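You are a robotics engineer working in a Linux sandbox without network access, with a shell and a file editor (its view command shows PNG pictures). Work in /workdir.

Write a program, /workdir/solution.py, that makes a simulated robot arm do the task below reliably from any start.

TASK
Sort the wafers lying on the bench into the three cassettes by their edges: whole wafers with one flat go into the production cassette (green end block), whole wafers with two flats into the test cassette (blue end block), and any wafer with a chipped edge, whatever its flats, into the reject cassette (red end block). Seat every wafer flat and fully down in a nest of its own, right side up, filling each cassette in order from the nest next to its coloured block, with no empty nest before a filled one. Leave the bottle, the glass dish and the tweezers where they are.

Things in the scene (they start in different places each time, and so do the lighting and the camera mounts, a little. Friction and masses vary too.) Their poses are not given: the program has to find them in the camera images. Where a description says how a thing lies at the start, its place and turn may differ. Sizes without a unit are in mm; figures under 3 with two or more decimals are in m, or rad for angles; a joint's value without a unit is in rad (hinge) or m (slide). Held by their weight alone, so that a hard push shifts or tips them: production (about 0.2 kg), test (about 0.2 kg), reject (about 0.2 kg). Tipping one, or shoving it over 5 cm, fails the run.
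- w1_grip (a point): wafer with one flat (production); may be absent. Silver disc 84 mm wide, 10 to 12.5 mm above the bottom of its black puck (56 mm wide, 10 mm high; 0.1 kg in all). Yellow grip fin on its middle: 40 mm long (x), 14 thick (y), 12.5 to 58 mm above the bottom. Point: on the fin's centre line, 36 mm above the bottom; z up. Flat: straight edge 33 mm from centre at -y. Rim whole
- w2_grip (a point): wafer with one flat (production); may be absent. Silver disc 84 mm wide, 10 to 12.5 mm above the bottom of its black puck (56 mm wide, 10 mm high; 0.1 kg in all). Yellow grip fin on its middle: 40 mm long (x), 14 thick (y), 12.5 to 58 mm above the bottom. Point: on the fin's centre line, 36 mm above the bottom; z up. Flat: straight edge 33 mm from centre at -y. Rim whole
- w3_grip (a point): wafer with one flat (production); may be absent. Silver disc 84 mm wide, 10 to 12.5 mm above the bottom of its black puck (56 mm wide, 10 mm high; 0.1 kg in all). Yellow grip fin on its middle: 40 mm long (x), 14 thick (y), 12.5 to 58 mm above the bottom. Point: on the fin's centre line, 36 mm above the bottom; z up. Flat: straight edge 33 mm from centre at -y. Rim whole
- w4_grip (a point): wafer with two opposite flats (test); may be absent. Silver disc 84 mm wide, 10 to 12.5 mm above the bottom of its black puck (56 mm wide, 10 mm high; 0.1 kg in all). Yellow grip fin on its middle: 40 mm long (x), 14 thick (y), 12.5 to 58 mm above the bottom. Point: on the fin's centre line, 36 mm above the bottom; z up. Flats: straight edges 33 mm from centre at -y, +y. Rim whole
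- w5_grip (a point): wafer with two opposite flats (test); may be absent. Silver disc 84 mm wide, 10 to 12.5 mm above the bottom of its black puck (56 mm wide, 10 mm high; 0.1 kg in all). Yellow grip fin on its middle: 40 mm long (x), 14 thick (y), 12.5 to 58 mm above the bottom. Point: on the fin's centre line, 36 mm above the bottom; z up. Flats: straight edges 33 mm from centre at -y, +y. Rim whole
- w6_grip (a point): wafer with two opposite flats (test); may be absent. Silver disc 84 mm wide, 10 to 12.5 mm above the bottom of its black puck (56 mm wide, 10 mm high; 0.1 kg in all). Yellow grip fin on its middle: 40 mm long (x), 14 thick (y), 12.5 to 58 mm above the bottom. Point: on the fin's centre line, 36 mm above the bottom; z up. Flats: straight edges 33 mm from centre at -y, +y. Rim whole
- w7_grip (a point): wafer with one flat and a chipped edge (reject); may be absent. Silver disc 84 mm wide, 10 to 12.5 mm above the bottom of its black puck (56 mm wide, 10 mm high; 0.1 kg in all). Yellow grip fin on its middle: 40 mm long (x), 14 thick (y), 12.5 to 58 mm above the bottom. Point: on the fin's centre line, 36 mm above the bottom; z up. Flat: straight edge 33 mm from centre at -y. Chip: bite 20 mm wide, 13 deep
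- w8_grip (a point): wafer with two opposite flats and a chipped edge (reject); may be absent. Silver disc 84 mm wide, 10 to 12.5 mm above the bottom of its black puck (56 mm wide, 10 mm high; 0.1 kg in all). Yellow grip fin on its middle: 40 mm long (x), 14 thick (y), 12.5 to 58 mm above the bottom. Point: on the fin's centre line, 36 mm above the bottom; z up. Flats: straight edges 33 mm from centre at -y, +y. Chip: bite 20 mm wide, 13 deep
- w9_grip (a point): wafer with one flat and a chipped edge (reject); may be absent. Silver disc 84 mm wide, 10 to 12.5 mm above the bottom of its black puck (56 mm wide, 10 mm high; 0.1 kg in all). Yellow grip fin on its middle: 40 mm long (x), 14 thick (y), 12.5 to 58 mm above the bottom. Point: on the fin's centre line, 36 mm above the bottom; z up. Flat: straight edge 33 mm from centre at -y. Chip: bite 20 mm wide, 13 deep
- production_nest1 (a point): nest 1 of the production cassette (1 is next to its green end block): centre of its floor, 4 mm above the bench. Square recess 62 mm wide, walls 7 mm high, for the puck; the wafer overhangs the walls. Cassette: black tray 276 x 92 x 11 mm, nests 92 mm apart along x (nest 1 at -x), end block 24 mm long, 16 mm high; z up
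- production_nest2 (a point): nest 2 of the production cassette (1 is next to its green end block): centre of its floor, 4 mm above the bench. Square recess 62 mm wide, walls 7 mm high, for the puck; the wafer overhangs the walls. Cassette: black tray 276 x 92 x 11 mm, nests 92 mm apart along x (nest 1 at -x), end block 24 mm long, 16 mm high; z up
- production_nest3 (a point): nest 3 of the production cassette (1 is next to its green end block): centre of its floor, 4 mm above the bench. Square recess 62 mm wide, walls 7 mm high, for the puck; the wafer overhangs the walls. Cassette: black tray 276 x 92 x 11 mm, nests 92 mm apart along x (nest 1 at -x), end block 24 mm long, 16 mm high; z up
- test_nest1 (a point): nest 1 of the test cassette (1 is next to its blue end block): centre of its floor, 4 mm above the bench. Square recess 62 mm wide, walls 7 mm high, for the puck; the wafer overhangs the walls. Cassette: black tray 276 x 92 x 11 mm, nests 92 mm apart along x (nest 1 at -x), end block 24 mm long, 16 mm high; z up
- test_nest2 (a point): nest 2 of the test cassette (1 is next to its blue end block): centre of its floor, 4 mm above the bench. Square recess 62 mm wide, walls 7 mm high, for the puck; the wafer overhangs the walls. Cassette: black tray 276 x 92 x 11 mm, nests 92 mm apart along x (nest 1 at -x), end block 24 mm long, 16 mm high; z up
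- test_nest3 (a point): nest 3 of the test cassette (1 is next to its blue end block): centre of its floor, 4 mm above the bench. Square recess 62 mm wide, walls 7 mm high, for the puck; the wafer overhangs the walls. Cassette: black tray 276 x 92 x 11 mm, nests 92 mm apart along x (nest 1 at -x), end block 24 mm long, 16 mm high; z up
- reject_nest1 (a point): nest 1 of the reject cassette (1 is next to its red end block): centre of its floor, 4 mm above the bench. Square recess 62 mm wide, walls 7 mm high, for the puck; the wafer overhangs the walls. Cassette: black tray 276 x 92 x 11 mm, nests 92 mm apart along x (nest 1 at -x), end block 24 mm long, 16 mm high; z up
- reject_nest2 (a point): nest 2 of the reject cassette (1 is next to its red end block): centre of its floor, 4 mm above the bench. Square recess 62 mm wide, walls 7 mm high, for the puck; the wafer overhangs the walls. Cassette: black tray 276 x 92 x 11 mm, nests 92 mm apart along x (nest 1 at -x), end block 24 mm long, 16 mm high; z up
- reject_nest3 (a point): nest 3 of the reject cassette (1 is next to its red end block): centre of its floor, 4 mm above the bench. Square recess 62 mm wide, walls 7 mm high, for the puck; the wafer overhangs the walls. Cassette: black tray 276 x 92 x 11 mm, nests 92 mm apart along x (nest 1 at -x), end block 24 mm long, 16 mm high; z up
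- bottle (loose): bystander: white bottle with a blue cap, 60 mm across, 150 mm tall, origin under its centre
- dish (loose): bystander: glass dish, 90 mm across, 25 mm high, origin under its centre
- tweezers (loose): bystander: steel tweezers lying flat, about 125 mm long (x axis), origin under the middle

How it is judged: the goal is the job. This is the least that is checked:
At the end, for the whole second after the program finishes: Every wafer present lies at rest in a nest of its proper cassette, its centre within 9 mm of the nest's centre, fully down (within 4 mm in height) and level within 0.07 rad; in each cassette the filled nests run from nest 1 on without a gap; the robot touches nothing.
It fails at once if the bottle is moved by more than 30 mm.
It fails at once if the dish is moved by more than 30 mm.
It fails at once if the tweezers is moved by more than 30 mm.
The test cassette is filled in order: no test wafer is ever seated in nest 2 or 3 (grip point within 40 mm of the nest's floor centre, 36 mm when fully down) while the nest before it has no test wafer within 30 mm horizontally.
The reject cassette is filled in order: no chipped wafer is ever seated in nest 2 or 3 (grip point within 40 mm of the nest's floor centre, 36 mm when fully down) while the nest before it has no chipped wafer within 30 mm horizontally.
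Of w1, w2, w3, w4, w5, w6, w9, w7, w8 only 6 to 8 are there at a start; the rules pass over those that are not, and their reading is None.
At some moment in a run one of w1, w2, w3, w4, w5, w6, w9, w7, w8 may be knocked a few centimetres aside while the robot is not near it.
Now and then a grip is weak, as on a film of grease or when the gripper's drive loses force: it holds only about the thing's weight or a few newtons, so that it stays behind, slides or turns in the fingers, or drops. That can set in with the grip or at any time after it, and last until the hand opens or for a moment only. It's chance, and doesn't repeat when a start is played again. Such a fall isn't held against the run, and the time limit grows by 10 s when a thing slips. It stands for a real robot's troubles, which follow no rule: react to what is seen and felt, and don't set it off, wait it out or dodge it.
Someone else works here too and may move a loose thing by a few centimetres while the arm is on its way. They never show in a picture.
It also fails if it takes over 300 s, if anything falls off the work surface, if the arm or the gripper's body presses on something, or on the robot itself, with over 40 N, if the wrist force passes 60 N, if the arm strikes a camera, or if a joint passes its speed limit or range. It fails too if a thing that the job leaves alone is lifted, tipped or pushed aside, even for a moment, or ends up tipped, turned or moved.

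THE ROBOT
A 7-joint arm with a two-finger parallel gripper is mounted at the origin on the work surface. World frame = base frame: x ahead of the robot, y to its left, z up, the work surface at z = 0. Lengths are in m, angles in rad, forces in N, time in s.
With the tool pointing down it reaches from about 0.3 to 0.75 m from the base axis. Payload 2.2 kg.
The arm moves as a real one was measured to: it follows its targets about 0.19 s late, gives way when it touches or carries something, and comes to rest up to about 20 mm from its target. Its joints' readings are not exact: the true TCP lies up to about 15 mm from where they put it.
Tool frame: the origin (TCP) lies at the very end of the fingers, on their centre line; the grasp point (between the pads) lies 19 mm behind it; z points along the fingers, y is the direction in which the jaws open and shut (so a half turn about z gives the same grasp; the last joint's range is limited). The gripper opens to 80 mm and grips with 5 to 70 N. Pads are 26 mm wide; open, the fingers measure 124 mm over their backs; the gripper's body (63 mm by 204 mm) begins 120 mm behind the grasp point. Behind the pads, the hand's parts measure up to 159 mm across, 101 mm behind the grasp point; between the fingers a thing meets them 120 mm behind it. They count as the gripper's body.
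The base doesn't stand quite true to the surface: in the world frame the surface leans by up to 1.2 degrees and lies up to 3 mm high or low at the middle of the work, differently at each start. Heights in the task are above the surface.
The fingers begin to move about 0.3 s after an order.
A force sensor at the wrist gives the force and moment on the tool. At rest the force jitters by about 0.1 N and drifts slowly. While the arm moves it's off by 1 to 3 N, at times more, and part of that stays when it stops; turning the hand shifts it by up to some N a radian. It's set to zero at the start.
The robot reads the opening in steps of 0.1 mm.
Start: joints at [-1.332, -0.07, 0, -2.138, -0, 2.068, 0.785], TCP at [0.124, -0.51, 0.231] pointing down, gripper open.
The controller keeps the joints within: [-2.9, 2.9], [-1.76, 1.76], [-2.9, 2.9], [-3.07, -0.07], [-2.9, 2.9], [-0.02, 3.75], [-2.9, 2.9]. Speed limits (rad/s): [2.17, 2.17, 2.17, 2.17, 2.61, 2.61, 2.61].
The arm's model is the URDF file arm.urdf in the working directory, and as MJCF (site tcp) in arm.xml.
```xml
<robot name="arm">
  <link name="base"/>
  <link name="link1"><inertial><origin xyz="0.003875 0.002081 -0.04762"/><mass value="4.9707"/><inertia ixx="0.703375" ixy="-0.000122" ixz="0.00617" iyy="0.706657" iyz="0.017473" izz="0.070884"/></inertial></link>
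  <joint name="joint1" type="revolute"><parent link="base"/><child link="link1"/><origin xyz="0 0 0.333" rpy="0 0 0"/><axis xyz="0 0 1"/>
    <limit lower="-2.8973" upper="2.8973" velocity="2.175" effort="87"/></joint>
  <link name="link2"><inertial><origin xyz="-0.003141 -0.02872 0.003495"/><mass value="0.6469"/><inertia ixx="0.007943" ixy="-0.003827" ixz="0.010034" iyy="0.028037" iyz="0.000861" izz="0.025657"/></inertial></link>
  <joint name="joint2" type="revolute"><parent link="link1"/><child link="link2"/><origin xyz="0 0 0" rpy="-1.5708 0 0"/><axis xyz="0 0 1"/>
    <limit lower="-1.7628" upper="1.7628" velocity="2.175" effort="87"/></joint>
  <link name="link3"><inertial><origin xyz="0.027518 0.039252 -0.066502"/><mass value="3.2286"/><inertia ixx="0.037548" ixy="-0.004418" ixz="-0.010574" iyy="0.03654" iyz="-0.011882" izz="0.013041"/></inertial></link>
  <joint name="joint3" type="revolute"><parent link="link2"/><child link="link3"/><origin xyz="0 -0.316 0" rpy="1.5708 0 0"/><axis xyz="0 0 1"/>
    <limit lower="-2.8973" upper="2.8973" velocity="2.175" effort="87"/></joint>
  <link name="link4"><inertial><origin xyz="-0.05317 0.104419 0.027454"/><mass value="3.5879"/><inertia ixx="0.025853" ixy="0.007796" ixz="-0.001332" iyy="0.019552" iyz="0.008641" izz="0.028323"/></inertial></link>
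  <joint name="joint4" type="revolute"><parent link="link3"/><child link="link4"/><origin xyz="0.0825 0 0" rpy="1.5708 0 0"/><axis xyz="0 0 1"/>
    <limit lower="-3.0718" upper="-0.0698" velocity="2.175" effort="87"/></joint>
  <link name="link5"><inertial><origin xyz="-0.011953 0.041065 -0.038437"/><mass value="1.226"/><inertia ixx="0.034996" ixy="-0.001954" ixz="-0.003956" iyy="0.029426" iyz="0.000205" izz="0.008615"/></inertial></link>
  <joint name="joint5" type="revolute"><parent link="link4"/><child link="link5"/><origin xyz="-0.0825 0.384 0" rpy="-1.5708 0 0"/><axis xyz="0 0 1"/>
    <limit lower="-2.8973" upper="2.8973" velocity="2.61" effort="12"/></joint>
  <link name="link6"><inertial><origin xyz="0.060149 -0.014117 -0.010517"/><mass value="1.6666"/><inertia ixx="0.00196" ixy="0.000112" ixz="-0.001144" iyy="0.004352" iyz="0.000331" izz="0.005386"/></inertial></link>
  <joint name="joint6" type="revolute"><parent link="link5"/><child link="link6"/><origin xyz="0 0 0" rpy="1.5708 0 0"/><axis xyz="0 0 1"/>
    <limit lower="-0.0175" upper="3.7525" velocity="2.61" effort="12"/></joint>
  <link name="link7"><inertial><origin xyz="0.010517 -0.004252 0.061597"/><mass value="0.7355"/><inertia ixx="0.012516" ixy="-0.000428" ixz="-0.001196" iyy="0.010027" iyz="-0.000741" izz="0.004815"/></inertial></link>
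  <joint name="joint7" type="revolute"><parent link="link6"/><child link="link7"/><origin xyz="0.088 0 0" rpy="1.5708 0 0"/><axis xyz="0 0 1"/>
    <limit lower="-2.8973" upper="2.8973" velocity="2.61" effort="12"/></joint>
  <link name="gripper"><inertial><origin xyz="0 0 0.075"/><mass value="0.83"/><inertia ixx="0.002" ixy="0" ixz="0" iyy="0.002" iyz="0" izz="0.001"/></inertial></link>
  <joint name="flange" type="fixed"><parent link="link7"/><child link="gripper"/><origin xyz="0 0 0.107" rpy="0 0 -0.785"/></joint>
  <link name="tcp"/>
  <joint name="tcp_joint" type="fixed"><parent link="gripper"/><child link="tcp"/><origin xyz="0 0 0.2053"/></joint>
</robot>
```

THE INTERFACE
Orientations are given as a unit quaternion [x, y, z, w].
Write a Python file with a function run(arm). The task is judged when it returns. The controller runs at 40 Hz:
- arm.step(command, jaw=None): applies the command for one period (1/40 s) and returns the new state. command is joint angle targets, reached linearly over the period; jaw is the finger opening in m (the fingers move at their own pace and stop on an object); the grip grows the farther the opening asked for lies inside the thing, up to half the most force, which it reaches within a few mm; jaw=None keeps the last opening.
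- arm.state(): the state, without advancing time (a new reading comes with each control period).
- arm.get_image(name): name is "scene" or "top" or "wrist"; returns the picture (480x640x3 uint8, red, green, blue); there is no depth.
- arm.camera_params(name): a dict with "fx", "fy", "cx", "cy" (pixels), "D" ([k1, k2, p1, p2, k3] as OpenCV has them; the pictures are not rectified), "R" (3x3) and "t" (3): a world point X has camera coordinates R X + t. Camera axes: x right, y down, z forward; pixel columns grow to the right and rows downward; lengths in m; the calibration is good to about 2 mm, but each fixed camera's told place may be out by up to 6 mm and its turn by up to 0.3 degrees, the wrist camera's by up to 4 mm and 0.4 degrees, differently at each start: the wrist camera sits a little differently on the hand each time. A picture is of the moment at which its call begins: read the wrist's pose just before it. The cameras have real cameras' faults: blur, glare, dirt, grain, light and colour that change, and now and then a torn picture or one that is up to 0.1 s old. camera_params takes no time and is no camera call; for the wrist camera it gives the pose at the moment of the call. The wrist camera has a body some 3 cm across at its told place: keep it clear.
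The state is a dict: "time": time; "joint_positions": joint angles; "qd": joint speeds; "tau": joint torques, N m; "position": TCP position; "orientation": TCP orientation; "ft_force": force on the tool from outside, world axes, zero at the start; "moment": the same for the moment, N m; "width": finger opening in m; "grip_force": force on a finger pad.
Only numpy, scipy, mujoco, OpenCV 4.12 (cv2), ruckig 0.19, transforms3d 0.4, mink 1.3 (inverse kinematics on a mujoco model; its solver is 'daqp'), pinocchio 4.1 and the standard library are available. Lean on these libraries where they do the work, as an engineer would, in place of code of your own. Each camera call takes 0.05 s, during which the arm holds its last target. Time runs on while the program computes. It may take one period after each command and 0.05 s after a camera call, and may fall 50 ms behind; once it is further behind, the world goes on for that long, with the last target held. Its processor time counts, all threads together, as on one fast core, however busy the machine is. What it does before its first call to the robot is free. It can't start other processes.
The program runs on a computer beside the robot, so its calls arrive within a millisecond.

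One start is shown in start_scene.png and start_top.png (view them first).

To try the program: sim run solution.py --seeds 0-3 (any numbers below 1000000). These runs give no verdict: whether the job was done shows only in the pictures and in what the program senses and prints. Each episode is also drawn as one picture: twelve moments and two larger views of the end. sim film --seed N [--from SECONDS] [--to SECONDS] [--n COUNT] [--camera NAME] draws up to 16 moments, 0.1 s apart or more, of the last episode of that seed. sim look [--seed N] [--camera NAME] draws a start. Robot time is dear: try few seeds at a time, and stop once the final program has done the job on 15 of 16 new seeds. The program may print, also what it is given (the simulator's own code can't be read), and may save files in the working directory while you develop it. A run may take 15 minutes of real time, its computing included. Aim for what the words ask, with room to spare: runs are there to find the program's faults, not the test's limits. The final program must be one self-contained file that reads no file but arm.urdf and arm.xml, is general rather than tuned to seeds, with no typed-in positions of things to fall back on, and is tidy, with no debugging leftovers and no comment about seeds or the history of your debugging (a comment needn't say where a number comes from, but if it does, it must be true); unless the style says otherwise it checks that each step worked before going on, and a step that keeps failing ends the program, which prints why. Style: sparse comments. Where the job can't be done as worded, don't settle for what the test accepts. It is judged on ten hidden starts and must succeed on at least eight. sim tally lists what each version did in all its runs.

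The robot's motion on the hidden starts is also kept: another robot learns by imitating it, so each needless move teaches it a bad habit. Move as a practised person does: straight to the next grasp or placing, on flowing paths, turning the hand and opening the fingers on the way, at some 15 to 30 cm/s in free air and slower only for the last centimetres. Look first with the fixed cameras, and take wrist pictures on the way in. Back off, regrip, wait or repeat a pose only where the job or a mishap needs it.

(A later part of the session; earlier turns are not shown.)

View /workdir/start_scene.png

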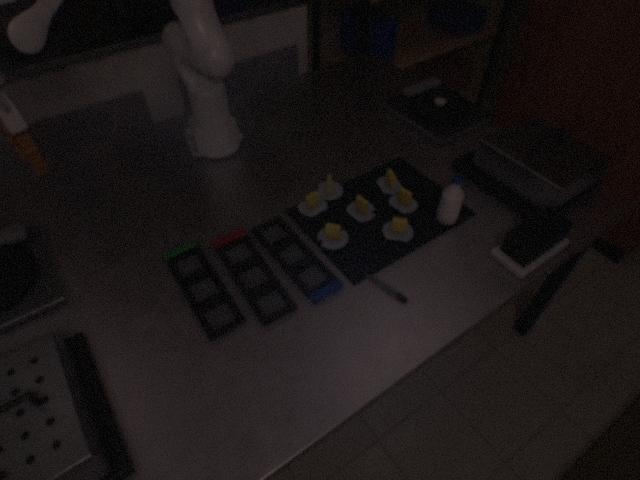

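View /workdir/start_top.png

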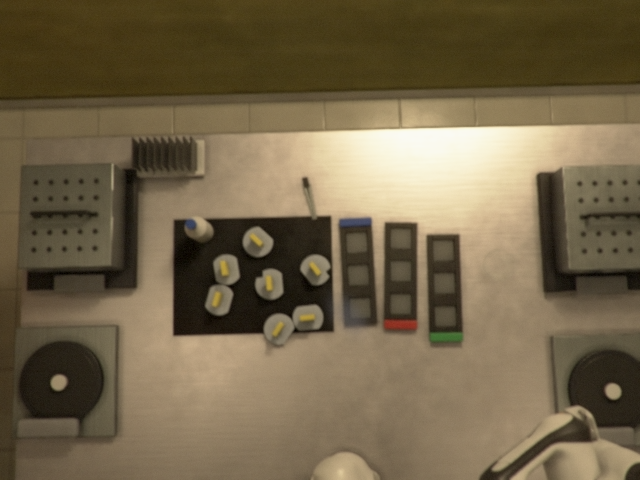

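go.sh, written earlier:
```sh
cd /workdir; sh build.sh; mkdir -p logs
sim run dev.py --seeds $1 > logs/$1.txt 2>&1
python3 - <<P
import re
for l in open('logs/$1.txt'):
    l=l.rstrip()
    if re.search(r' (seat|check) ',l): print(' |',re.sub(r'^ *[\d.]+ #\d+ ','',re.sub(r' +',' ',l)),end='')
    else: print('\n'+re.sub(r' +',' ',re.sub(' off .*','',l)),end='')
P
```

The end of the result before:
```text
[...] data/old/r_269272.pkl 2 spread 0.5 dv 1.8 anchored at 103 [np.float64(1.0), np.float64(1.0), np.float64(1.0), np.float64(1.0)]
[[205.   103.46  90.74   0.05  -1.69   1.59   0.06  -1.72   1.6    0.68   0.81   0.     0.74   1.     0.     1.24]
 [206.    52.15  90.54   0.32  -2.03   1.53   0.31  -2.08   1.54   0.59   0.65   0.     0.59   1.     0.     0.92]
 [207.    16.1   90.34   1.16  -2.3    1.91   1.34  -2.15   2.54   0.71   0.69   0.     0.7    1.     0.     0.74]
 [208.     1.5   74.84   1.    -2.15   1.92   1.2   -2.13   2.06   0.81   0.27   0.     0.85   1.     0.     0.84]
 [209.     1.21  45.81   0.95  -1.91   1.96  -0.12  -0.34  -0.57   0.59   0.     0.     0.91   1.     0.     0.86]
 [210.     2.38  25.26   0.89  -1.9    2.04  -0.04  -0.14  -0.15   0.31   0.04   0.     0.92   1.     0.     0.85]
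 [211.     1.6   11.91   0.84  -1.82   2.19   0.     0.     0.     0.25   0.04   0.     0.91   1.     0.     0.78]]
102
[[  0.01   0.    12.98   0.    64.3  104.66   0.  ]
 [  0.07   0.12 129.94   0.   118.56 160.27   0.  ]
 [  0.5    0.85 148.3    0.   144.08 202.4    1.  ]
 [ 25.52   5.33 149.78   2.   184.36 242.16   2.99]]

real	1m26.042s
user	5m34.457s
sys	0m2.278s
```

```bash
cd /workdir && cat > e9.py <<'E'
from ed import *
between('e_vision.py','''        # Shadow or glare can''',None,'''        # Shadow or glare can shift the tray's outline by some millimetres, so the nest floors have the last word.
        trust, floors = np.where(edges.polarity < 0, 0.12, 1), only(edges, edges.polarity > 0)
        old = refine(view, hidden, prior, prior if self.anchored else start, edges, trust)
        new = refine(view, hidden, free, start, edges, trust)
        old_floor, new_floor = (share_met(view, hidden, fit[1], floors) for fit in (old, new))
        credible = not self.anchored or apart(start.p, prior.p) > 0.011 or new_floor > max(0.6, old_floor + 0.05)
        jump = credible and met > old[2] + 0.12
        (pose, apparent, kept), floor = (new, new_floor) if jump else (old, old_floor)
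        self.dbg = (apparent, kept, floor, jump, met)
        self.misses = self.misses + 1 if max(met, kept) < 0.6 or kept < 0.45 and (jump or not self.anchored) else 0
        if self.misses:
            if self.misses >= 4:
                self.last_view, self.anchored = None, False
            return None
        self.pose, self.last_view = pose, view
        self.anchored = floor > 0.55 or self.anchored and not jump
        return apparent
''')
s=open('t9.py').read()
s=s.replace("out.append((fn,idx,runs))","out.append((fn,idx,runs,abs(wrap(yaw_of(V[0].hand)-np.arctan2(V[0].velocity[1],V[0].velocity[0])))))").replace("for fn,idx,runs in R:","for fn,idx,runs,ang in R:").replace("h[1:,11].sum()))","h[1:,11].sum(),ang))").replace(",[x[-1,13] for x in runs])",",[int(x[-1,13]) for x in runs],'ang %.1f miss %d'%(ang,h[-1,14]))").replace("if len(sys.argv)>1:","if spread>1.5 or h[-1,14]:")
s+="S=np.array(S);print(S[np.argsort(S[:,-1])][-45:,[-1,2]].T)\n"
open('t9.py','w').write(s)
E
python3 e9.py; export OMP_NUM_THREADS=1 OPENBLAS_NUM_THREADS=1; time python3 t9.py
```

```text
data/r_30922.pkl 1 spread 0.1 dv 0.0 anchored at 21 [1, 1, 1, 1] ang 2.8 miss 0
data/r_322768.pkl 2 spread 0.8 dv 5.4 anchored at 147 [1, 1, 1, 1] ang 0.6 miss 0
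data/r_46659.pkl 2 spread 0.0 dv 1.5 anchored at 133 [1, 1, 1, 1] ang 1.2 miss 0
data/old/r_100403.pkl 1 spread 0.2 dv 0.2 anchored at 13 [1, 1, 1, 1] ang 2.7 miss 0
data/old/r_100403.pkl 2 spread 25.6 dv 2.6 anchored at -1 [0, 0, 0, 0] ang 2.9 miss 0
[[173.   149.79  92.36   1.98  -0.16   0.26   1.9   -0.51   0.36   0.61   0.     0.     0.59   0.     0.     8.  ]
 [174.   105.63  91.87   1.98  -0.14   0.32   0.69   0.53   1.56   0.72   0.     0.     0.72   0.     0.     2.81]
 [175.    54.15  90.53   1.49  -0.44   0.28   0.74  -0.53   0.54   0.67   0.     0.     0.68   0.     0.     2.21]
 [176.    18.32  90.9    1.66  -0.68   0.92   0.14  -0.92   0.1    0.73   0.     0.     0.78   0.     0.     1.49]
 [177.     2.34  75.92   2.26  -0.72   1.39   0.27  -0.87  -0.17   0.74   0.04   0.     0.76   0.     0.     0.96]
 [178.     1.07  45.54   2.5   -0.53   1.49   0.25  -0.72  -0.65   0.76   0.04   0.     0.76   0.     0.     0.83]
 [179.     1.02  17.82   2.55  -0.29   1.33   0.15  -0.53  -0.66   0.71   0.     0.     0.63   0.     0.     0.86]
 [180.     1.31  10.72   2.57  -0.09   1.02   0.01  -0.37  -0.42   0.73   0.     0.     0.72   0.     0.     0.75]
 [181.     1.47  10.86   2.6   -0.     0.97  -0.02  -0.27  -0.4    0.72   0.     0.     0.63   0.     0.     0.7 ]
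 [182.     1.05  10.51   2.62   0.06   0.99  -0.03  -0.21  -0.35   0.71   0.     0.     0.71   0.     0.     0.67]
 [183.     0.8   10.2    2.63   0.1    1.03  -0.03  -0.15  -0.28   0.73   0.     0.     0.72   0.     0.     0.64]
 [184.     0.8   10.09   2.63   0.13   1.07  -0.03  -0.11  -0.22   0.71   0.     0.     0.71   0.     0.     0.62]
 [185.     0.68  10.4    2.64   0.16   1.12  -0.03  -0.07  -0.15   0.71   0.     0.     0.72   0.     0.     0.61]
 [186.     0.43  10.84   2.63   0.18   1.17  -0.02  -0.03  -0.07   0.73   0.     0.     0.73   0.     0.     0.61]
 [187.     0.41  10.85   2.63   0.21   1.22   0.     0.     0.     0.72   0.     0.     0.67   0.     0.     0.6 ]]
[[173.   149.79  92.36 -24.42  -1.12  -5.22   1.9   -0.51   0.36   0.66   0.     1.     0.73   0.     0.     5.91]
 [174.   105.63  91.87 -23.48   0.22  -2.58   0.69   0.53   1.56   0.7    0.     0.     0.69   0.     0.     4.67]
 [175.    54.15  90.53 -23.55   0.48  -1.84   0.74  -0.53   0.54   0.69   0.     0.     0.64   0.     0.     3.34]
 [176.    18.32  90.9  -23.35  -0.09  -1.82   0.14  -0.92   0.1    0.74   0.11   0.     0.76   0.     0.     2.26]
 [177.     2.34  75.92 -22.96  -0.06  -1.64   0.27  -0.87  -0.17   0.67   0.24   0.     0.77   0.     0.     1.82]
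 [178.     1.07  45.54 -22.92   0.12  -1.69   0.25  -0.72  -0.65   0.71   0.19   0.     0.7    0.     0.     1.79]
 [179.     1.02  17.82 -22.97   0.31  -2.02   0.15  -0.53  -0.66   0.63   0.2    0.     0.75   0.     0.     1.81]
 [180.     1.31  10.72 -23.04   0.45  -2.37   0.01  -0.37  -0.42   0.64   0.2    0.     0.71   0.     0.     1.76]
 [181.     1.47  10.86 -23.03   0.51  -2.39  -0.02  -0.27  -0.4    0.59   0.2    0.     0.71   0.     0.     1.75]
 [182.     1.05  10.51 -23.03   0.55  -2.38  -0.03  -0.21  -0.35   0.61   0.2    0.     0.71   0.     0.     1.72]
 [183.     0.8   10.2  -23.01   0.58  -2.32  -0.03  -0.15  -0.28   0.6    0.2    0.     0.68   0.     0.     1.66]
 [184.     0.8   10.09 -23.01   0.6   -2.24  -0.03  -0.11  -0.22   0.6    0.2    0.     0.7    0.     0.     1.66]
 [185.     0.68  10.4  -23.     0.62  -2.18  -0.03  -0.07  -0.15   0.64   0.2    0.     0.7    0.     0.     1.66]
 [186.     0.43  10.84 -23.     0.62  -2.13  -0.02  -0.03  -0.07   0.6    0.2    0.     0.7    0.     0.     1.66]
 [187.     0.41  10.85 -22.99   0.62  -2.06   0.     0.     0.     0.6    0.2    0.     0.7    0.     0.     1.67]]
data/old/r_100403.pkl 2 spread 0.3 dv 0.7 anchored at -1 [0, 0, 0, 0] ang 2.4 miss 0
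data/old/r_116192.pkl 2 spread 0.0 dv 2.5 anchored at 150 [1, 1, 1, 1] ang 0.7 miss 0
data/old/r_302361.pkl 1 spread 0.2 dv 0.9 anchored at 25 [1, 1, 1, 1] ang 3.0 miss 0
data/old/r_302361.pkl 1 spread 0.1 dv 0.3 anchored at 25 [1, 1, 1, 1] ang 3.0 miss 0
data/old/r_302361.pkl 2 spread 0.5 dv 0.3 anchored at -1 [0, 0, 0, 0] ang 2.7 miss 0
data/old/r_315539.pkl 0 spread 15.3 dv 1.4 anchored at 17 [1, 1, 1, 1] ang 2.8 miss 0
[[ 65.   144.95  89.39  37.33   4.39  -2.24  37.33   4.39  -2.24   0.21   0.48   0.     0.26   0.     1.     0.  ]
 [ 66.    94.48  90.34  37.33   4.39  -2.24  36.62   3.34  -0.14   0.25   0.     0.     0.26   0.     2.     0.  ]
 [ 67.    45.45  89.33   0.03  -0.03   2.29  -0.16   0.31   1.94   0.88   0.     1.     0.89   0.     0.     1.51]
 [ 68.    17.09  83.66   0.72  -0.21   1.61  -0.02  -0.59  -0.26   0.79   0.86   1.     0.92   1.     0.     0.82]
 [ 69.     1.45  61.24   0.65   0.23   2.1    0.04  -0.23  -0.17   0.69   0.83   0.     0.86   1.     0.     0.49]
 [ 70.     1.06  30.57   0.36   1.38   3.29   0.     0.     0.     0.83   0.8    1.     0.79   1.     0.     0.4 ]]
[[ 65.   144.95  89.39  63.32  -3.03  -1.11  37.33   4.39  -2.24   0.2    0.49   1.     0.33   0.     1.     0.  ]
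 [ 66.    94.48  90.34  63.32  -3.03  -1.11  36.62   3.34  -0.14   0.25   0.     0.     0.27   0.     2.     0.  ]
 [ 67.    45.45  89.33  63.32  -3.03  -1.11  -0.16   0.31   1.94   0.52   0.     0.     0.55   0.     3.     0.  ]
 [ 68.    17.09  83.66  16.05   3.13  11.82  -0.02  -0.59  -0.26   0.65   0.7    0.     0.65   1.     0.     0.81]
 [ 69.     1.45  61.24  15.65   2.72  11.5    0.04  -0.23  -0.17   0.59   0.6    0.     0.68   1.     0.     0.7 ]
 [ 70.     1.06  30.57  15.65   2.86  11.41   0.     0.     0.     0.56   0.57   0.     0.65   1.     0.     0.79]]
data/old/r_315539.pkl 2 spread 1.9 dv 0.2 anchored at 131 [1, 1, 1, 1] ang 2.7 miss 0
[[112.   130.8   82.64   0.7    0.65   0.91   0.67   0.3    0.14   0.69   0.74   0.     0.69   1.     0.     1.63]
 [113.    76.06  81.22   0.55   0.22   0.55   0.43  -0.09   0.16   0.74   0.58   0.     0.73   1.     0.     1.23]
 [114.    31.98  81.66   0.61   0.02   0.23   0.42  -0.24   0.14   0.79   0.32   0.     0.79   1.     0.     0.9 ]
 [115.     6.53  77.05   0.63  -0.28   0.15   0.28  -0.41   0.35   0.68   0.37   0.     0.66   1.     0.     0.59]
 [116.     1.99  50.6    0.48  -0.16   0.17   0.21  -0.3   -0.46   0.9    0.06   0.     0.9    1.     0.     0.66]
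 [117.     1.75  20.45   0.34  -0.01   0.09   0.12  -0.19  -0.57   0.75   0.     0.     0.74   1.     0.     0.72]
 [118.     1.58  10.2    0.23   0.24  -0.08   0.     0.     0.     0.76   0.     0.     0.72   1.     0.     0.72]]
[[112.   130.8   82.64   2.19  -0.72  -3.6    0.67   0.3    0.14   0.63   0.69   0.     0.68   1.     0.     1.83]
 [113.    76.06  81.22   2.01  -1.3   -4.22   0.43  -0.09   0.16   0.71   0.54   0.     0.74   1.     0.     1.37]
 [114.    31.98  81.66   2.18  -1.25  -4.2    0.42  -0.24   0.14   0.68   0.16   0.     0.78   1.     0.     1.06]
 [115.     6.53  77.05   2.13  -1.06  -3.92   0.28  -0.41   0.35   0.62   0.28   0.     0.68   1.     0.     0.86]
 [116.     1.99  50.6    2.11  -0.93  -3.83   0.21  -0.3   -0.46   0.74   0.03   0.     0.9    1.     0.     1.01]
 [117.     1.75  20.45   2.1   -0.88  -3.82   0.12  -0.19  -0.57   0.63   0.     0.     0.73   1.     0.     1.13]
 [118.     1.58  10.2    2.09  -0.83  -3.78   0.     0.     0.     0.47   0.03   0.     0.73   1.     0.     1.17]]
data/old/r_315539.pkl 1 spread 3.1 dv 0.9 anchored at 149 [1, 1, 1, 1] ang 2.6 miss 0
[[140.   149.13  88.34   3.02   4.1    5.93   2.76   3.13   4.6    0.84   0.87   0.     0.9    1.     0.     1.75]
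 [141.    90.74  83.27   2.91   3.62   6.3    0.98   0.25   0.77   0.7    0.67   0.     0.88   1.     0.     1.17]
 [142.    44.79  86.57   2.76   2.84   6.36   0.74  -0.64   0.17   0.56   0.71   0.     0.86   1.     0.     0.94]
 [143.    11.53  83.71   2.41   1.93   6.24   0.48  -0.32  -0.14   0.63   0.74   0.     0.82   1.     0.     0.63]
 [144.     1.12  60.4    1.76   1.32   6.09   0.28  -0.16  -0.24   0.56   0.75   0.     0.74   1.     0.     0.6 ]
 [145.     0.88  29.81   0.92   0.89   5.88   0.     0.     0.     0.5    0.74   0.     0.68   1.     0.     0.45]]
[[140.   149.13  88.34   6.45  10.26  13.22   2.76   3.13   4.6    0.81   0.86   0.     0.79   1.     0.     2.63]
 [141.    90.74  83.27   5.71   8.49  12.71   0.98   0.25   0.77   0.57   0.6    0.     0.88   1.     0.     1.36]
 [142.    44.79  86.57  -1.17   1.05   4.26   0.74  -0.64   0.17   0.51   0.7    1.     0.78   1.     0.     1.16]
 [143.    11.53  83.71  -1.58   0.7    3.86   0.48  -0.32  -0.14   0.69   0.71   0.     0.78   1.     0.     0.58]
 [144.     1.12  60.4   -1.8    0.63   3.55   0.28  -0.16  -0.24   0.72   0.72   0.     0.74   1.     0.     0.35]
 [145.     0.88  29.81  -2.03   0.75   3.27   0.     0.     0.     0.63   0.73   0.     0.7    1.     0.     0.32]]
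data/old/r_315539.pkl 2 spread 2.1 dv 0.8 anchored at -1 [0, 0, 0, 0] ang 2.5 miss 0
[[168.   117.03  86.82   1.08   1.96   0.48   1.19   1.36  -0.19   0.92   0.     0.     0.92   0.     0.     2.04]
 [169.    65.04  83.3    0.6    0.92   0.35   0.48   0.5   -0.04   0.72   0.     0.     0.72   0.     0.     1.61]
 [170.    23.03  83.15   0.12  -1.64  -0.11   0.08   0.12  -0.2    0.77   0.     1.     0.78   0.     0.     1.53]
 [171.     1.69  70.58   0.06  -0.99  -0.18   0.07  -0.18  -0.39   0.76   0.04   0.     0.74   0.     0.     0.97]
 [172.     1.01  41.01   0.04  -0.8   -0.2    0.     0.     0.     0.59   0.     0.     0.65   0.     0.     0.99]]
[[168.   117.03  86.82   6.19  -2.01  -3.87   1.19   1.36  -0.19   0.76   0.     0.     0.86   0.     0.     4.08]
 [169.    65.04  83.3    1.8   -0.92   0.43   0.48   0.5   -0.04   0.6    0.     0.     0.68   0.     0.     2.27]
 [170.    23.03  83.15   0.18  -3.43   0.66   0.08   0.12  -0.2    0.72   0.     1.     0.79   0.     0.     2.01]
 [171.     1.69  70.58   0.1   -2.88   0.48   0.07  -0.18  -0.39   0.64   0.     0.     0.75   0.     0.     1.54]
 [172.     1.01  41.01   0.04  -2.55   0.41   0.     0.     0.     0.55   0.     0.     0.65   0.     0.     1.49]]
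data/old/r_86668.pkl 2 spread 0.8 dv 0.1 anchored at -1 [0, 0, 0, 0] ang 2.9 miss 0
data/old/r_230994.pkl 1 spread 0.1 dv 0.1 anchored at 19 [1, 1, 1, 1] ang 3.0 miss 0
data/old/r_230994.pkl 1 spread 0.5 dv 0.0 anchored at 26 [1, 1, 1, 1] ang 2.9 miss 0
data/old/r_230994.pkl 2 spread 0.4 dv 0.2 anchored at 20 [1, 1, 1, 1] ang 2.6 miss 0
data/old/r_230994.pkl 2 spread 0.2 dv 1.8 anchored at 127 [1, 1, 1, 1] ang 1.4 miss 0
data/old/r_194054.pkl 1 spread 0.1 dv 0.0 anchored at 15 [1, 1, 1, 1] ang 3.1 miss 0
data/old/r_194054.pkl 2 spread 0.4 dv 0.1 anchored at 24 [1, 1, 1, 1] ang 2.8 miss 0
data/old/r_269272.pkl 2 spread 0.3 dv 2.1 anchored at 103 [1, 1, 1, 1] ang 0.8 miss 0
102
[[  0.01   0.    12.85   0.    29.17  32.73   0.     0.62]
 [  0.07   0.09 128.9    0.    32.94  38.29   0.     2.01]
 [  0.44   0.85 148.3    0.9   36.35  46.84   1.     2.93]
 [ 15.18   2.63 149.78   2.    38.48  48.78   2.99   3.05]]
[[  2.35   2.37   2.37   2.39   2.39   2.42   2.42   2.42   2.44   2.44   2.45   2.48   2.49   2.5    2.53   2.55   2.55   2.6    2.62   2.63   2.63   2.64   2.67   2.68   2.68   2.72
    2.79   2.79   2.81   2.82   2.86   2.88   2.89   2.93   2.93   2.94   2.95   2.96   2.98   2.98   3.03   3.03   3.03   3.05   3.05]
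 [145.66 149.44 102.73 148.61 129.08 148.32 120.82  44.63 146.28  -1.   106.45 144.97 132.67 123.9  128.63  -1.   149.13  20.07 104.12 144.32 110.71 111.07  12.76  -1.   130.8  147.95
  123.86  21.42  17.09  24.27  25.54  91.06  -1.    -1.   115.95 149.78 101.82  18.6   25.27  25.27 147.95 138.94 145.29  59.98  14.56]]

real	0m29.762s
user	1m37.725s
sys	0m1.525s
```

```bash
cd /workdir && cat > e9.py <<'E'
from ed import *
edit('e_vision.py',('new_floor > max(0.6, old_floor + 0.05)','new_floor > max(0.65, old_floor - 0.03)'),
('''        self.kind, self.certain = None, False
''','''        self.kind, self.certain = None, False
        self.nudge = np.zeros(3)  # correction of the aim after it came to lie on a nest's wall
'''))
between('f_job.py','    def placing_yaw','    def carry','''    def placing_yaw(self, cassette, index):
        """The least turn with which the wrist camera sees the nest on the way in and does not face a filled one."""
        floor, now = cassette.pose(cassette.nest(index)), self.robot.yaw
        way = floor - self.robot.position
        course, distant = np.arctan2(way[1], way[0]), np.hypot(*way[:2]) > 0.05
        axis = yaw_of(cassette.pose.R)
        filled = [axis + np.pi * (i < index) for i in (index - 1, index + 1) if 0 <= i < 3 and cassette.wafers[i]]

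        def cost(yaw):
            blind = distant and abs(wrap(yaw - course)) > 2.25
            return abs(yaw - now) + 2.0 * blind + 1.3 * any(abs(wrap(yaw - f)) < 1.2 for f in filled)

        return min(np.clip(now + 0.1 * np.arange(-32, 33), *yaw_range(floor)), key=cost)

''')
edit('f_job.py',
('            floor = cassette.pose(nest)\n','            floor = cassette.pose(nest) + wafer.nudge\n'),
('''            if cassette.last_view and (above < 0.06 or cassette.doubt(index) < 0.0012 + 0.01 * far or waited > 0.8):
''','''            located = cassette.anchored and (above < 0.06 or cassette.doubt(index) < 0.0012 + 0.01 * far)
            if located or cassette.last_view and waited > 1.5:
'''),
('self.steer(from_behind(goal), np.inf, hold.pose.p[2])','self.steer(from_behind(goal, 0.03), np.inf, hold.pose.p[2])'),
('''                snags, entering = snags + 1, False
''','''                snags, entering, arrived = snags + 1, False, None
'''),
('''            fault = "is not down in its nest"
''','''            fault = "is not down in its nest"
            downhill = (wafer.pose.R - cassette.pose.R)[:, 2] * [1, 1, 0]
            wafer.nudge += 0.002 * downhill / max(np.linalg.norm(downhill), 0.07)
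'''))
E
python3 e9.py; export OMP_NUM_THREADS=1 OPENBLAS_NUM_THREADS=1; python3 t9.py | grep -v '^ *\[' 
```

```text
data/r_30922.pkl 1 spread 0.1 dv 0.0 anchored at 21 [1, 1, 1, 1] ang 2.8 miss 0
data/r_322768.pkl 2 spread 0.8 dv 5.4 anchored at 147 [1, 1, 1, 1] ang 0.6 miss 0
data/r_46659.pkl 2 spread 0.0 dv 1.5 anchored at 133 [1, 1, 1, 1] ang 1.2 miss 0
data/old/r_100403.pkl 1 spread 0.2 dv 0.2 anchored at 13 [1, 1, 1, 1] ang 2.7 miss 0
data/old/r_100403.pkl 2 spread 25.6 dv 2.6 anchored at -1 [0, 0, 0, 0] ang 2.9 miss 0
data/old/r_100403.pkl 2 spread 0.3 dv 0.7 anchored at -1 [0, 0, 0, 0] ang 2.4 miss 0
data/old/r_116192.pkl 2 spread 0.0 dv 2.5 anchored at 150 [1, 1, 1, 1] ang 0.7 miss 0
data/old/r_302361.pkl 1 spread 0.1 dv 0.8 anchored at 25 [1, 1, 1, 1] ang 3.0 miss 0
data/old/r_302361.pkl 1 spread 0.0 dv 0.3 anchored at 25 [1, 1, 1, 1] ang 3.0 miss 0
data/old/r_302361.pkl 2 spread 0.5 dv 0.3 anchored at -1 [0, 0, 0, 0] ang 2.7 miss 0
data/old/r_315539.pkl 0 spread 15.3 dv 1.4 anchored at 17 [1, 1, 1, 1] ang 2.8 miss 0
data/old/r_315539.pkl 2 spread 1.9 dv 0.2 anchored at 131 [1, 1, 1, 1] ang 2.7 miss 0
data/old/r_315539.pkl 1 spread 0.9 dv 2.2 anchored at 149 [1, 1, 1, 1] ang 2.6 miss 0
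data/old/r_315539.pkl 2 spread 2.1 dv 0.8 anchored at -1 [0, 0, 0, 0] ang 2.5 miss 0
data/old/r_86668.pkl 2 spread 0.8 dv 0.1 anchored at -1 [0, 0, 0, 0] ang 2.9 miss 0
data/old/r_230994.pkl 1 spread 0.1 dv 0.1 anchored at 19 [1, 1, 1, 1] ang 3.0 miss 0
data/old/r_230994.pkl 1 spread 0.5 dv 0.1 anchored at 26 [1, 1, 1, 1] ang 2.9 miss 0
data/old/r_230994.pkl 2 spread 0.4 dv 0.2 anchored at 20 [1, 1, 1, 1] ang 2.6 miss 0
data/old/r_230994.pkl 2 spread 0.2 dv 1.8 anchored at 127 [1, 1, 1, 1] ang 1.4 miss 0
data/old/r_194054.pkl 1 spread 0.1 dv 0.0 anchored at 15 [1, 1, 1, 1] ang 3.1 miss 0
data/old/r_194054.pkl 2 spread 0.4 dv 0.1 anchored at 24 [1, 1, 1, 1] ang 2.8 miss 0
data/old/r_269272.pkl 2 spread 0.3 dv 2.1 anchored at 103 [1, 1, 1, 1] ang 0.8 miss 0
102
    2.79   2.79   2.81   2.82   2.86   2.88   2.89   2.93   2.93   2.94   2.95   2.96   2.98   2.98   3.03   3.03   3.03   3.05   3.05]
  123.86  21.42  17.09  24.27  25.54  91.06  -1.    -1.   115.95 149.78 101.82  18.6   25.27  25.27 147.95 138.94 145.29  59.98  14.56]]
```

```bash
cd /workdir && python3 -c "
from ed import *
edit('e_vision.py',('new_floor > max(0.65, old_floor - 0.03)','new_floor > max(0.6, old_floor + 0.05)'))"; ls data/r_* | sed 's/.*r_//;s/.pkl//' >> good.txt; mv data/r_*.pkl data/old/; sh go.sh 105; sh go.sh 108-110; python3 chipset.py && cp m2.png m3.png && python3 ends.py $(ls -t pics/film_*.png | head -4)
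```

View /workdir/m2.png

View /workdir/m3.png

```text

seed 105: ran (63.66 s, 0.46 s of it while the program computed)
 peaks (forces smoothed over 0.04 s; joint_speed as a share of its limit): {'wrist_N': 8.77, 'joint_speed': 0.58}; upsets: ['w1 was moved 29 mm at 3.2 s', 'w4 knocked at 31.1 s']
 printed:
 0.3 #2 survey 7 new 7 unmatched 0 vacated 0
 4.0 #9 close production True [-3.6 3.5] -0.76 [466. 89. 10.] | seat 0 far 0.7 above -0.0 push 4.5 waited 1.38 hold [-1. 4. 26.] 0.0 | check [ 0.4 -0.8 0.3] 0.015
 11.9 #34 close test True [3.1 3.4] -0.75 [667. 84. 10.] | seat 0 far 0.4 above -2.7 push -0.3 waited 1.38 hold [-1. 4. 26.] -0.0 | check [-0.3 0.7 -1.7] 0.018
 19.0 #57 close reject True [-2.9 3.8] 0.82 [667. 198. 10.] | seat 0 far 0.8 above 0.1 push 6.1 waited 1.45 hold [-1. 4. 26.] 0.02 | check [ 0.9 -1.1 1.4] 0.029
 26.2 #83 close production True [-3.6 4.2] -0.78 [460. 194. 10.] | seat 1 far 0.6 above -0.7 push 4.2 waited 1.40 hold [-1. 4. 26.] -0.01 | check [-0.1 -1.3 -0.3] 0.023
 34.9 #109 close production True [ 4.1 -4.5] -0.75 [580. 218. 11.] | seat 2 far 1.0 above 0.6 push 3.2 waited 1.38 hold [ 0. 4. 28.] -0.01 | check [ 0.4 -1.7 -0.4] 0.034
 44.6 #138 close test True [4. 1.6] -0.42 [420. 332. 10.] | seat 1 far 0.4 above -2.4 push 1.4 waited 1.45 hold [-1. 4. 26.] 0.01 | check [-0.3 0.7 -0.5] 0.012
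 55.0 #171 close test True [7.9 7.3] -0.76 [468. 405. 12.] | seat 2 far 0.5 above 1.7 push 5.9 waited 1.55 hold [-1. 4. 26.] 0.01 | check [-0.8 0.7 0.1] 0.014
 Seated: 1 reject, 3 production, 3 test
 saved data/r_322768.pkl
seed 105 drawn, picture: /workdir/pics/film_42_105.png
1 run
seed 108: ran (61.84 s, 0.54 s of it while the program computed)
 peaks (forces smoothed over 0.04 s; joint_speed as a share of its limit): {'wrist_N': 7.71, 'joint_speed': 0.5}; upsets: ['w1 was moved 27 mm at 3.1 s']
 printed:
 0.3 #2 survey 7 new 7 unmatched 0 vacated 0
 4.3 #10 close production True [-3.6 3.5] -0.7 [453. 96. 3.] | seat 0 far 1.0 above -1.5 push 4.6 waited 1.65 hold [-1. -0. 25.] -0.01 | check [ 0.9 -1.1 -0.6] 0.002
 12.4 #38 close production True [-3.7 4.3] -0.77 [571. 86. 6.] | seat 1 far 0.8 above -1.0 push 2.6 waited 1.40 hold [-0. -0. 26.] -0.03 | check [ 0.1 -1.1 -0. ] 0.02
 20.5 #63 close reject True [-3.4 3.7] 0.82 [666. 187. 9.] | seat 0 far 1.0 above -0.2 push 6.3 waited 1.47 hold [ 0. -0. 25.] -0.03 | check [ 0.9 -0.5 -0.3] 0.031
 27.4 #87 close reject True [-4.2 4. ] 0.81 [563. 198. 7.] | seat 1 far 0.9 above -1.6 push 5.6 waited 1.50 hold [ 1. 0. 27.] -0.03 | check [ 1. -0.9 -1. ] 0.022
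 34.6 #112 close production True [-5. 4.6] -0.39 [446. 279. 6.] | seat 2 far 0.4 above -0.5 push 3.9 waited 1.38 hold [-1. -0. 26.] 0.01 | check [ 0.6 -0.8 -1.7] 0.028
 44.2 #140 close test True [3.8 4.6] -0.76 [563. 300. 9.] | seat 0 far 0.4 above -2.5 push 0.3 waited 1.40 hold [-0. -0. 26.] -0.03 | check [ 0.1 1.3 -1.5] 0.021
 53.2 #167 close test True [4.1 3.4] -0.73 [471. 401. 8.] | seat 1 far 0.8 above 0.9 push 3.2 waited 1.52 hold [-1. -0. 25.] -0.01 | check [-1.2 0.6 0.9] 0.003
 Seated: 2 reject, 3 production, 2 test
 saved data/r_50874.pkl
seed 109: ran (67.68 s, 0.55 s of it while the program computed)
 peaks (forces smoothed over 0.04 s; joint_speed as a share of its limit): {'wrist_N': 7.88, 'joint_speed': 0.42}
 printed:
 0.3 #2 survey 8 new 8 unmatched 0 vacated 0
 4.0 #9 close production True [-2.9 3.6] -0.68 [464. 86. 5.] | seat 0 far 0.5 above -2.2 push -0.9 waited 1.33 hold [-0. 4. 26.] -0.03 | check [ 0.4 -1.2 -1. ] 0.01
 11.4 #33 close reject True [-3.1 4. ] 0.77 [564. 87. 7.] | seat 0 far 0.8 above -1.2 push 5.6 waited 1.38 hold [ 0. 5. 26.] -0.05 | check [ 0. -0.9 -0.4] 0.016
 18.1 #55 close reject True [-2.5 3.1] 0.74 [661. 70. 8.]
 18.4 #58 survey 6 new 1 unmatched 2 vacated 0 | seat 1 far 0.5 above -2.2 push -1.0 waited 1.35 hold [-1. 4. 25.] -0.02 | check [ 0.4 -1. -1.5] 0.014
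 25.3 #79 close production True [-3.6 3.3] -0.77 [564. 185. 5.] | seat 1 far 0.6 above -1.3 push 5.5 waited 1.32 hold [-1. 4. 26.] -0.02 | check [ 0.2 -1.2 -0.5] 0.017
 33.7 #105 close reject True [2.8 3. ] 0.71 [461. 194. 4.] | seat 2 far 0.5 above -1.7 push 4.3 waited 1.33 hold [-0. 5. 26.] -0.02 | check [ 1.1 -1. -0.4] 0.011
 42.2 #132 close production True [-4.3 4.1] -0.75 [566. 302. 3.] | seat 2 far 0.5 above -3.3 push 0.3 waited 1.30 hold [-1. 4. 26.] -0.02 | check [ 0.2 -1.1 -1. ] 0.016
 51.7 #160 close test True [4.7 3.6] -0.79 [469. 309. 2.] | seat 0 far 0.4 above -3.2 push -0.7 waited 1.25 hold [-1. 5. 28.] -0.01 | check [-0.8 1.6 -2.3] 0.022
 59.7 #185 close test True [4.3 4.3] -0.73 [479. 400. 1.] | seat 1 far 0.6 above -1.1 push 4.6 waited 1.37 hold [-1. 5. 26.] -0.02 | check [-1.5 0.9 0.2] 0.014
 Seated: 3 reject, 3 production, 2 test
 saved data/r_208081.pkl
seed 110: ran (58.47 s, 0.47 s of it while the program computed)
 peaks (forces smoothed over 0.04 s; joint_speed as a share of its limit): {'wrist_N': 9.3, 'joint_speed': 0.73}; upsets: ['w5 knocked at 52.1 s']
 printed:
 0.3 #2 survey 6 new 6 unmatched 0 vacated 0
 4.8 #11 close test True [3.5 2.6] -0.78 [431. 221. 5.] | seat 0 far 0.7 above -0.3 push 4.6 waited 1.35 hold [-1. 0. 25.] 0.02 | check [-1.9 0.7 -0.1] 0.02
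 11.6 #36 close reject True [2.6 4.5] 0.83 [584. 182. 8.] | seat 0 far 0.2 above -1.5 push 6.2 waited 1.43 hold [-0. 0. 25.] -0.03 | check [ 0.2 -0.5 -2.2] 0.007
 19.0 #60 close test True [3.6 3.5] -0.77 [558. 277. 11.] | seat 1 far 0.6 above -1.4 push 5.1 waited 1.43 hold [ 0. 1. 30.] -0.04 | check [-1.9 0.4 1. ] 0.008
 25.3 #83 close test True [3.2 4.2] -0.78 [672. 227. 13.]
 The cassette is not as expected; looking again from above. | seat 2 far 0.5 above -1.1 push 5.4 waited 1.55 hold [-0. 1. 27.] 0.01 | check [-7.5 6.4 -5.1] 0.009
 38.7 #132 close production True [ 4.2 -6.8] -0.34 [357. 330. 3.] | seat 0 far 0.5 above -3.3 push -0.2 waited 1.45 hold [-1. 0. 25.] -0.03 | check [-0.1 -1.7 -1.3] 0.013
 49.2 #160 close production True [ 3.4 -3.3] -0.67 [390. 415. 7.] | seat 1 far 0.5 above -0.2 push 4.5 waited 1.48 hold [ 0. 1. 26.] -0.01 | check [ 0.3 -1.5 -0.5] 0.021
 Seated: 1 reject, 2 production, 3 test
 saved data/r_332785.pkl
seed 108 drawn, picture: /workdir/pics/film_45_108.png
seed 109 drawn, picture: /workdir/pics/film_45_109.png
seed 110 drawn, picture: /workdir/pics/film_45_110.png
3 run
```

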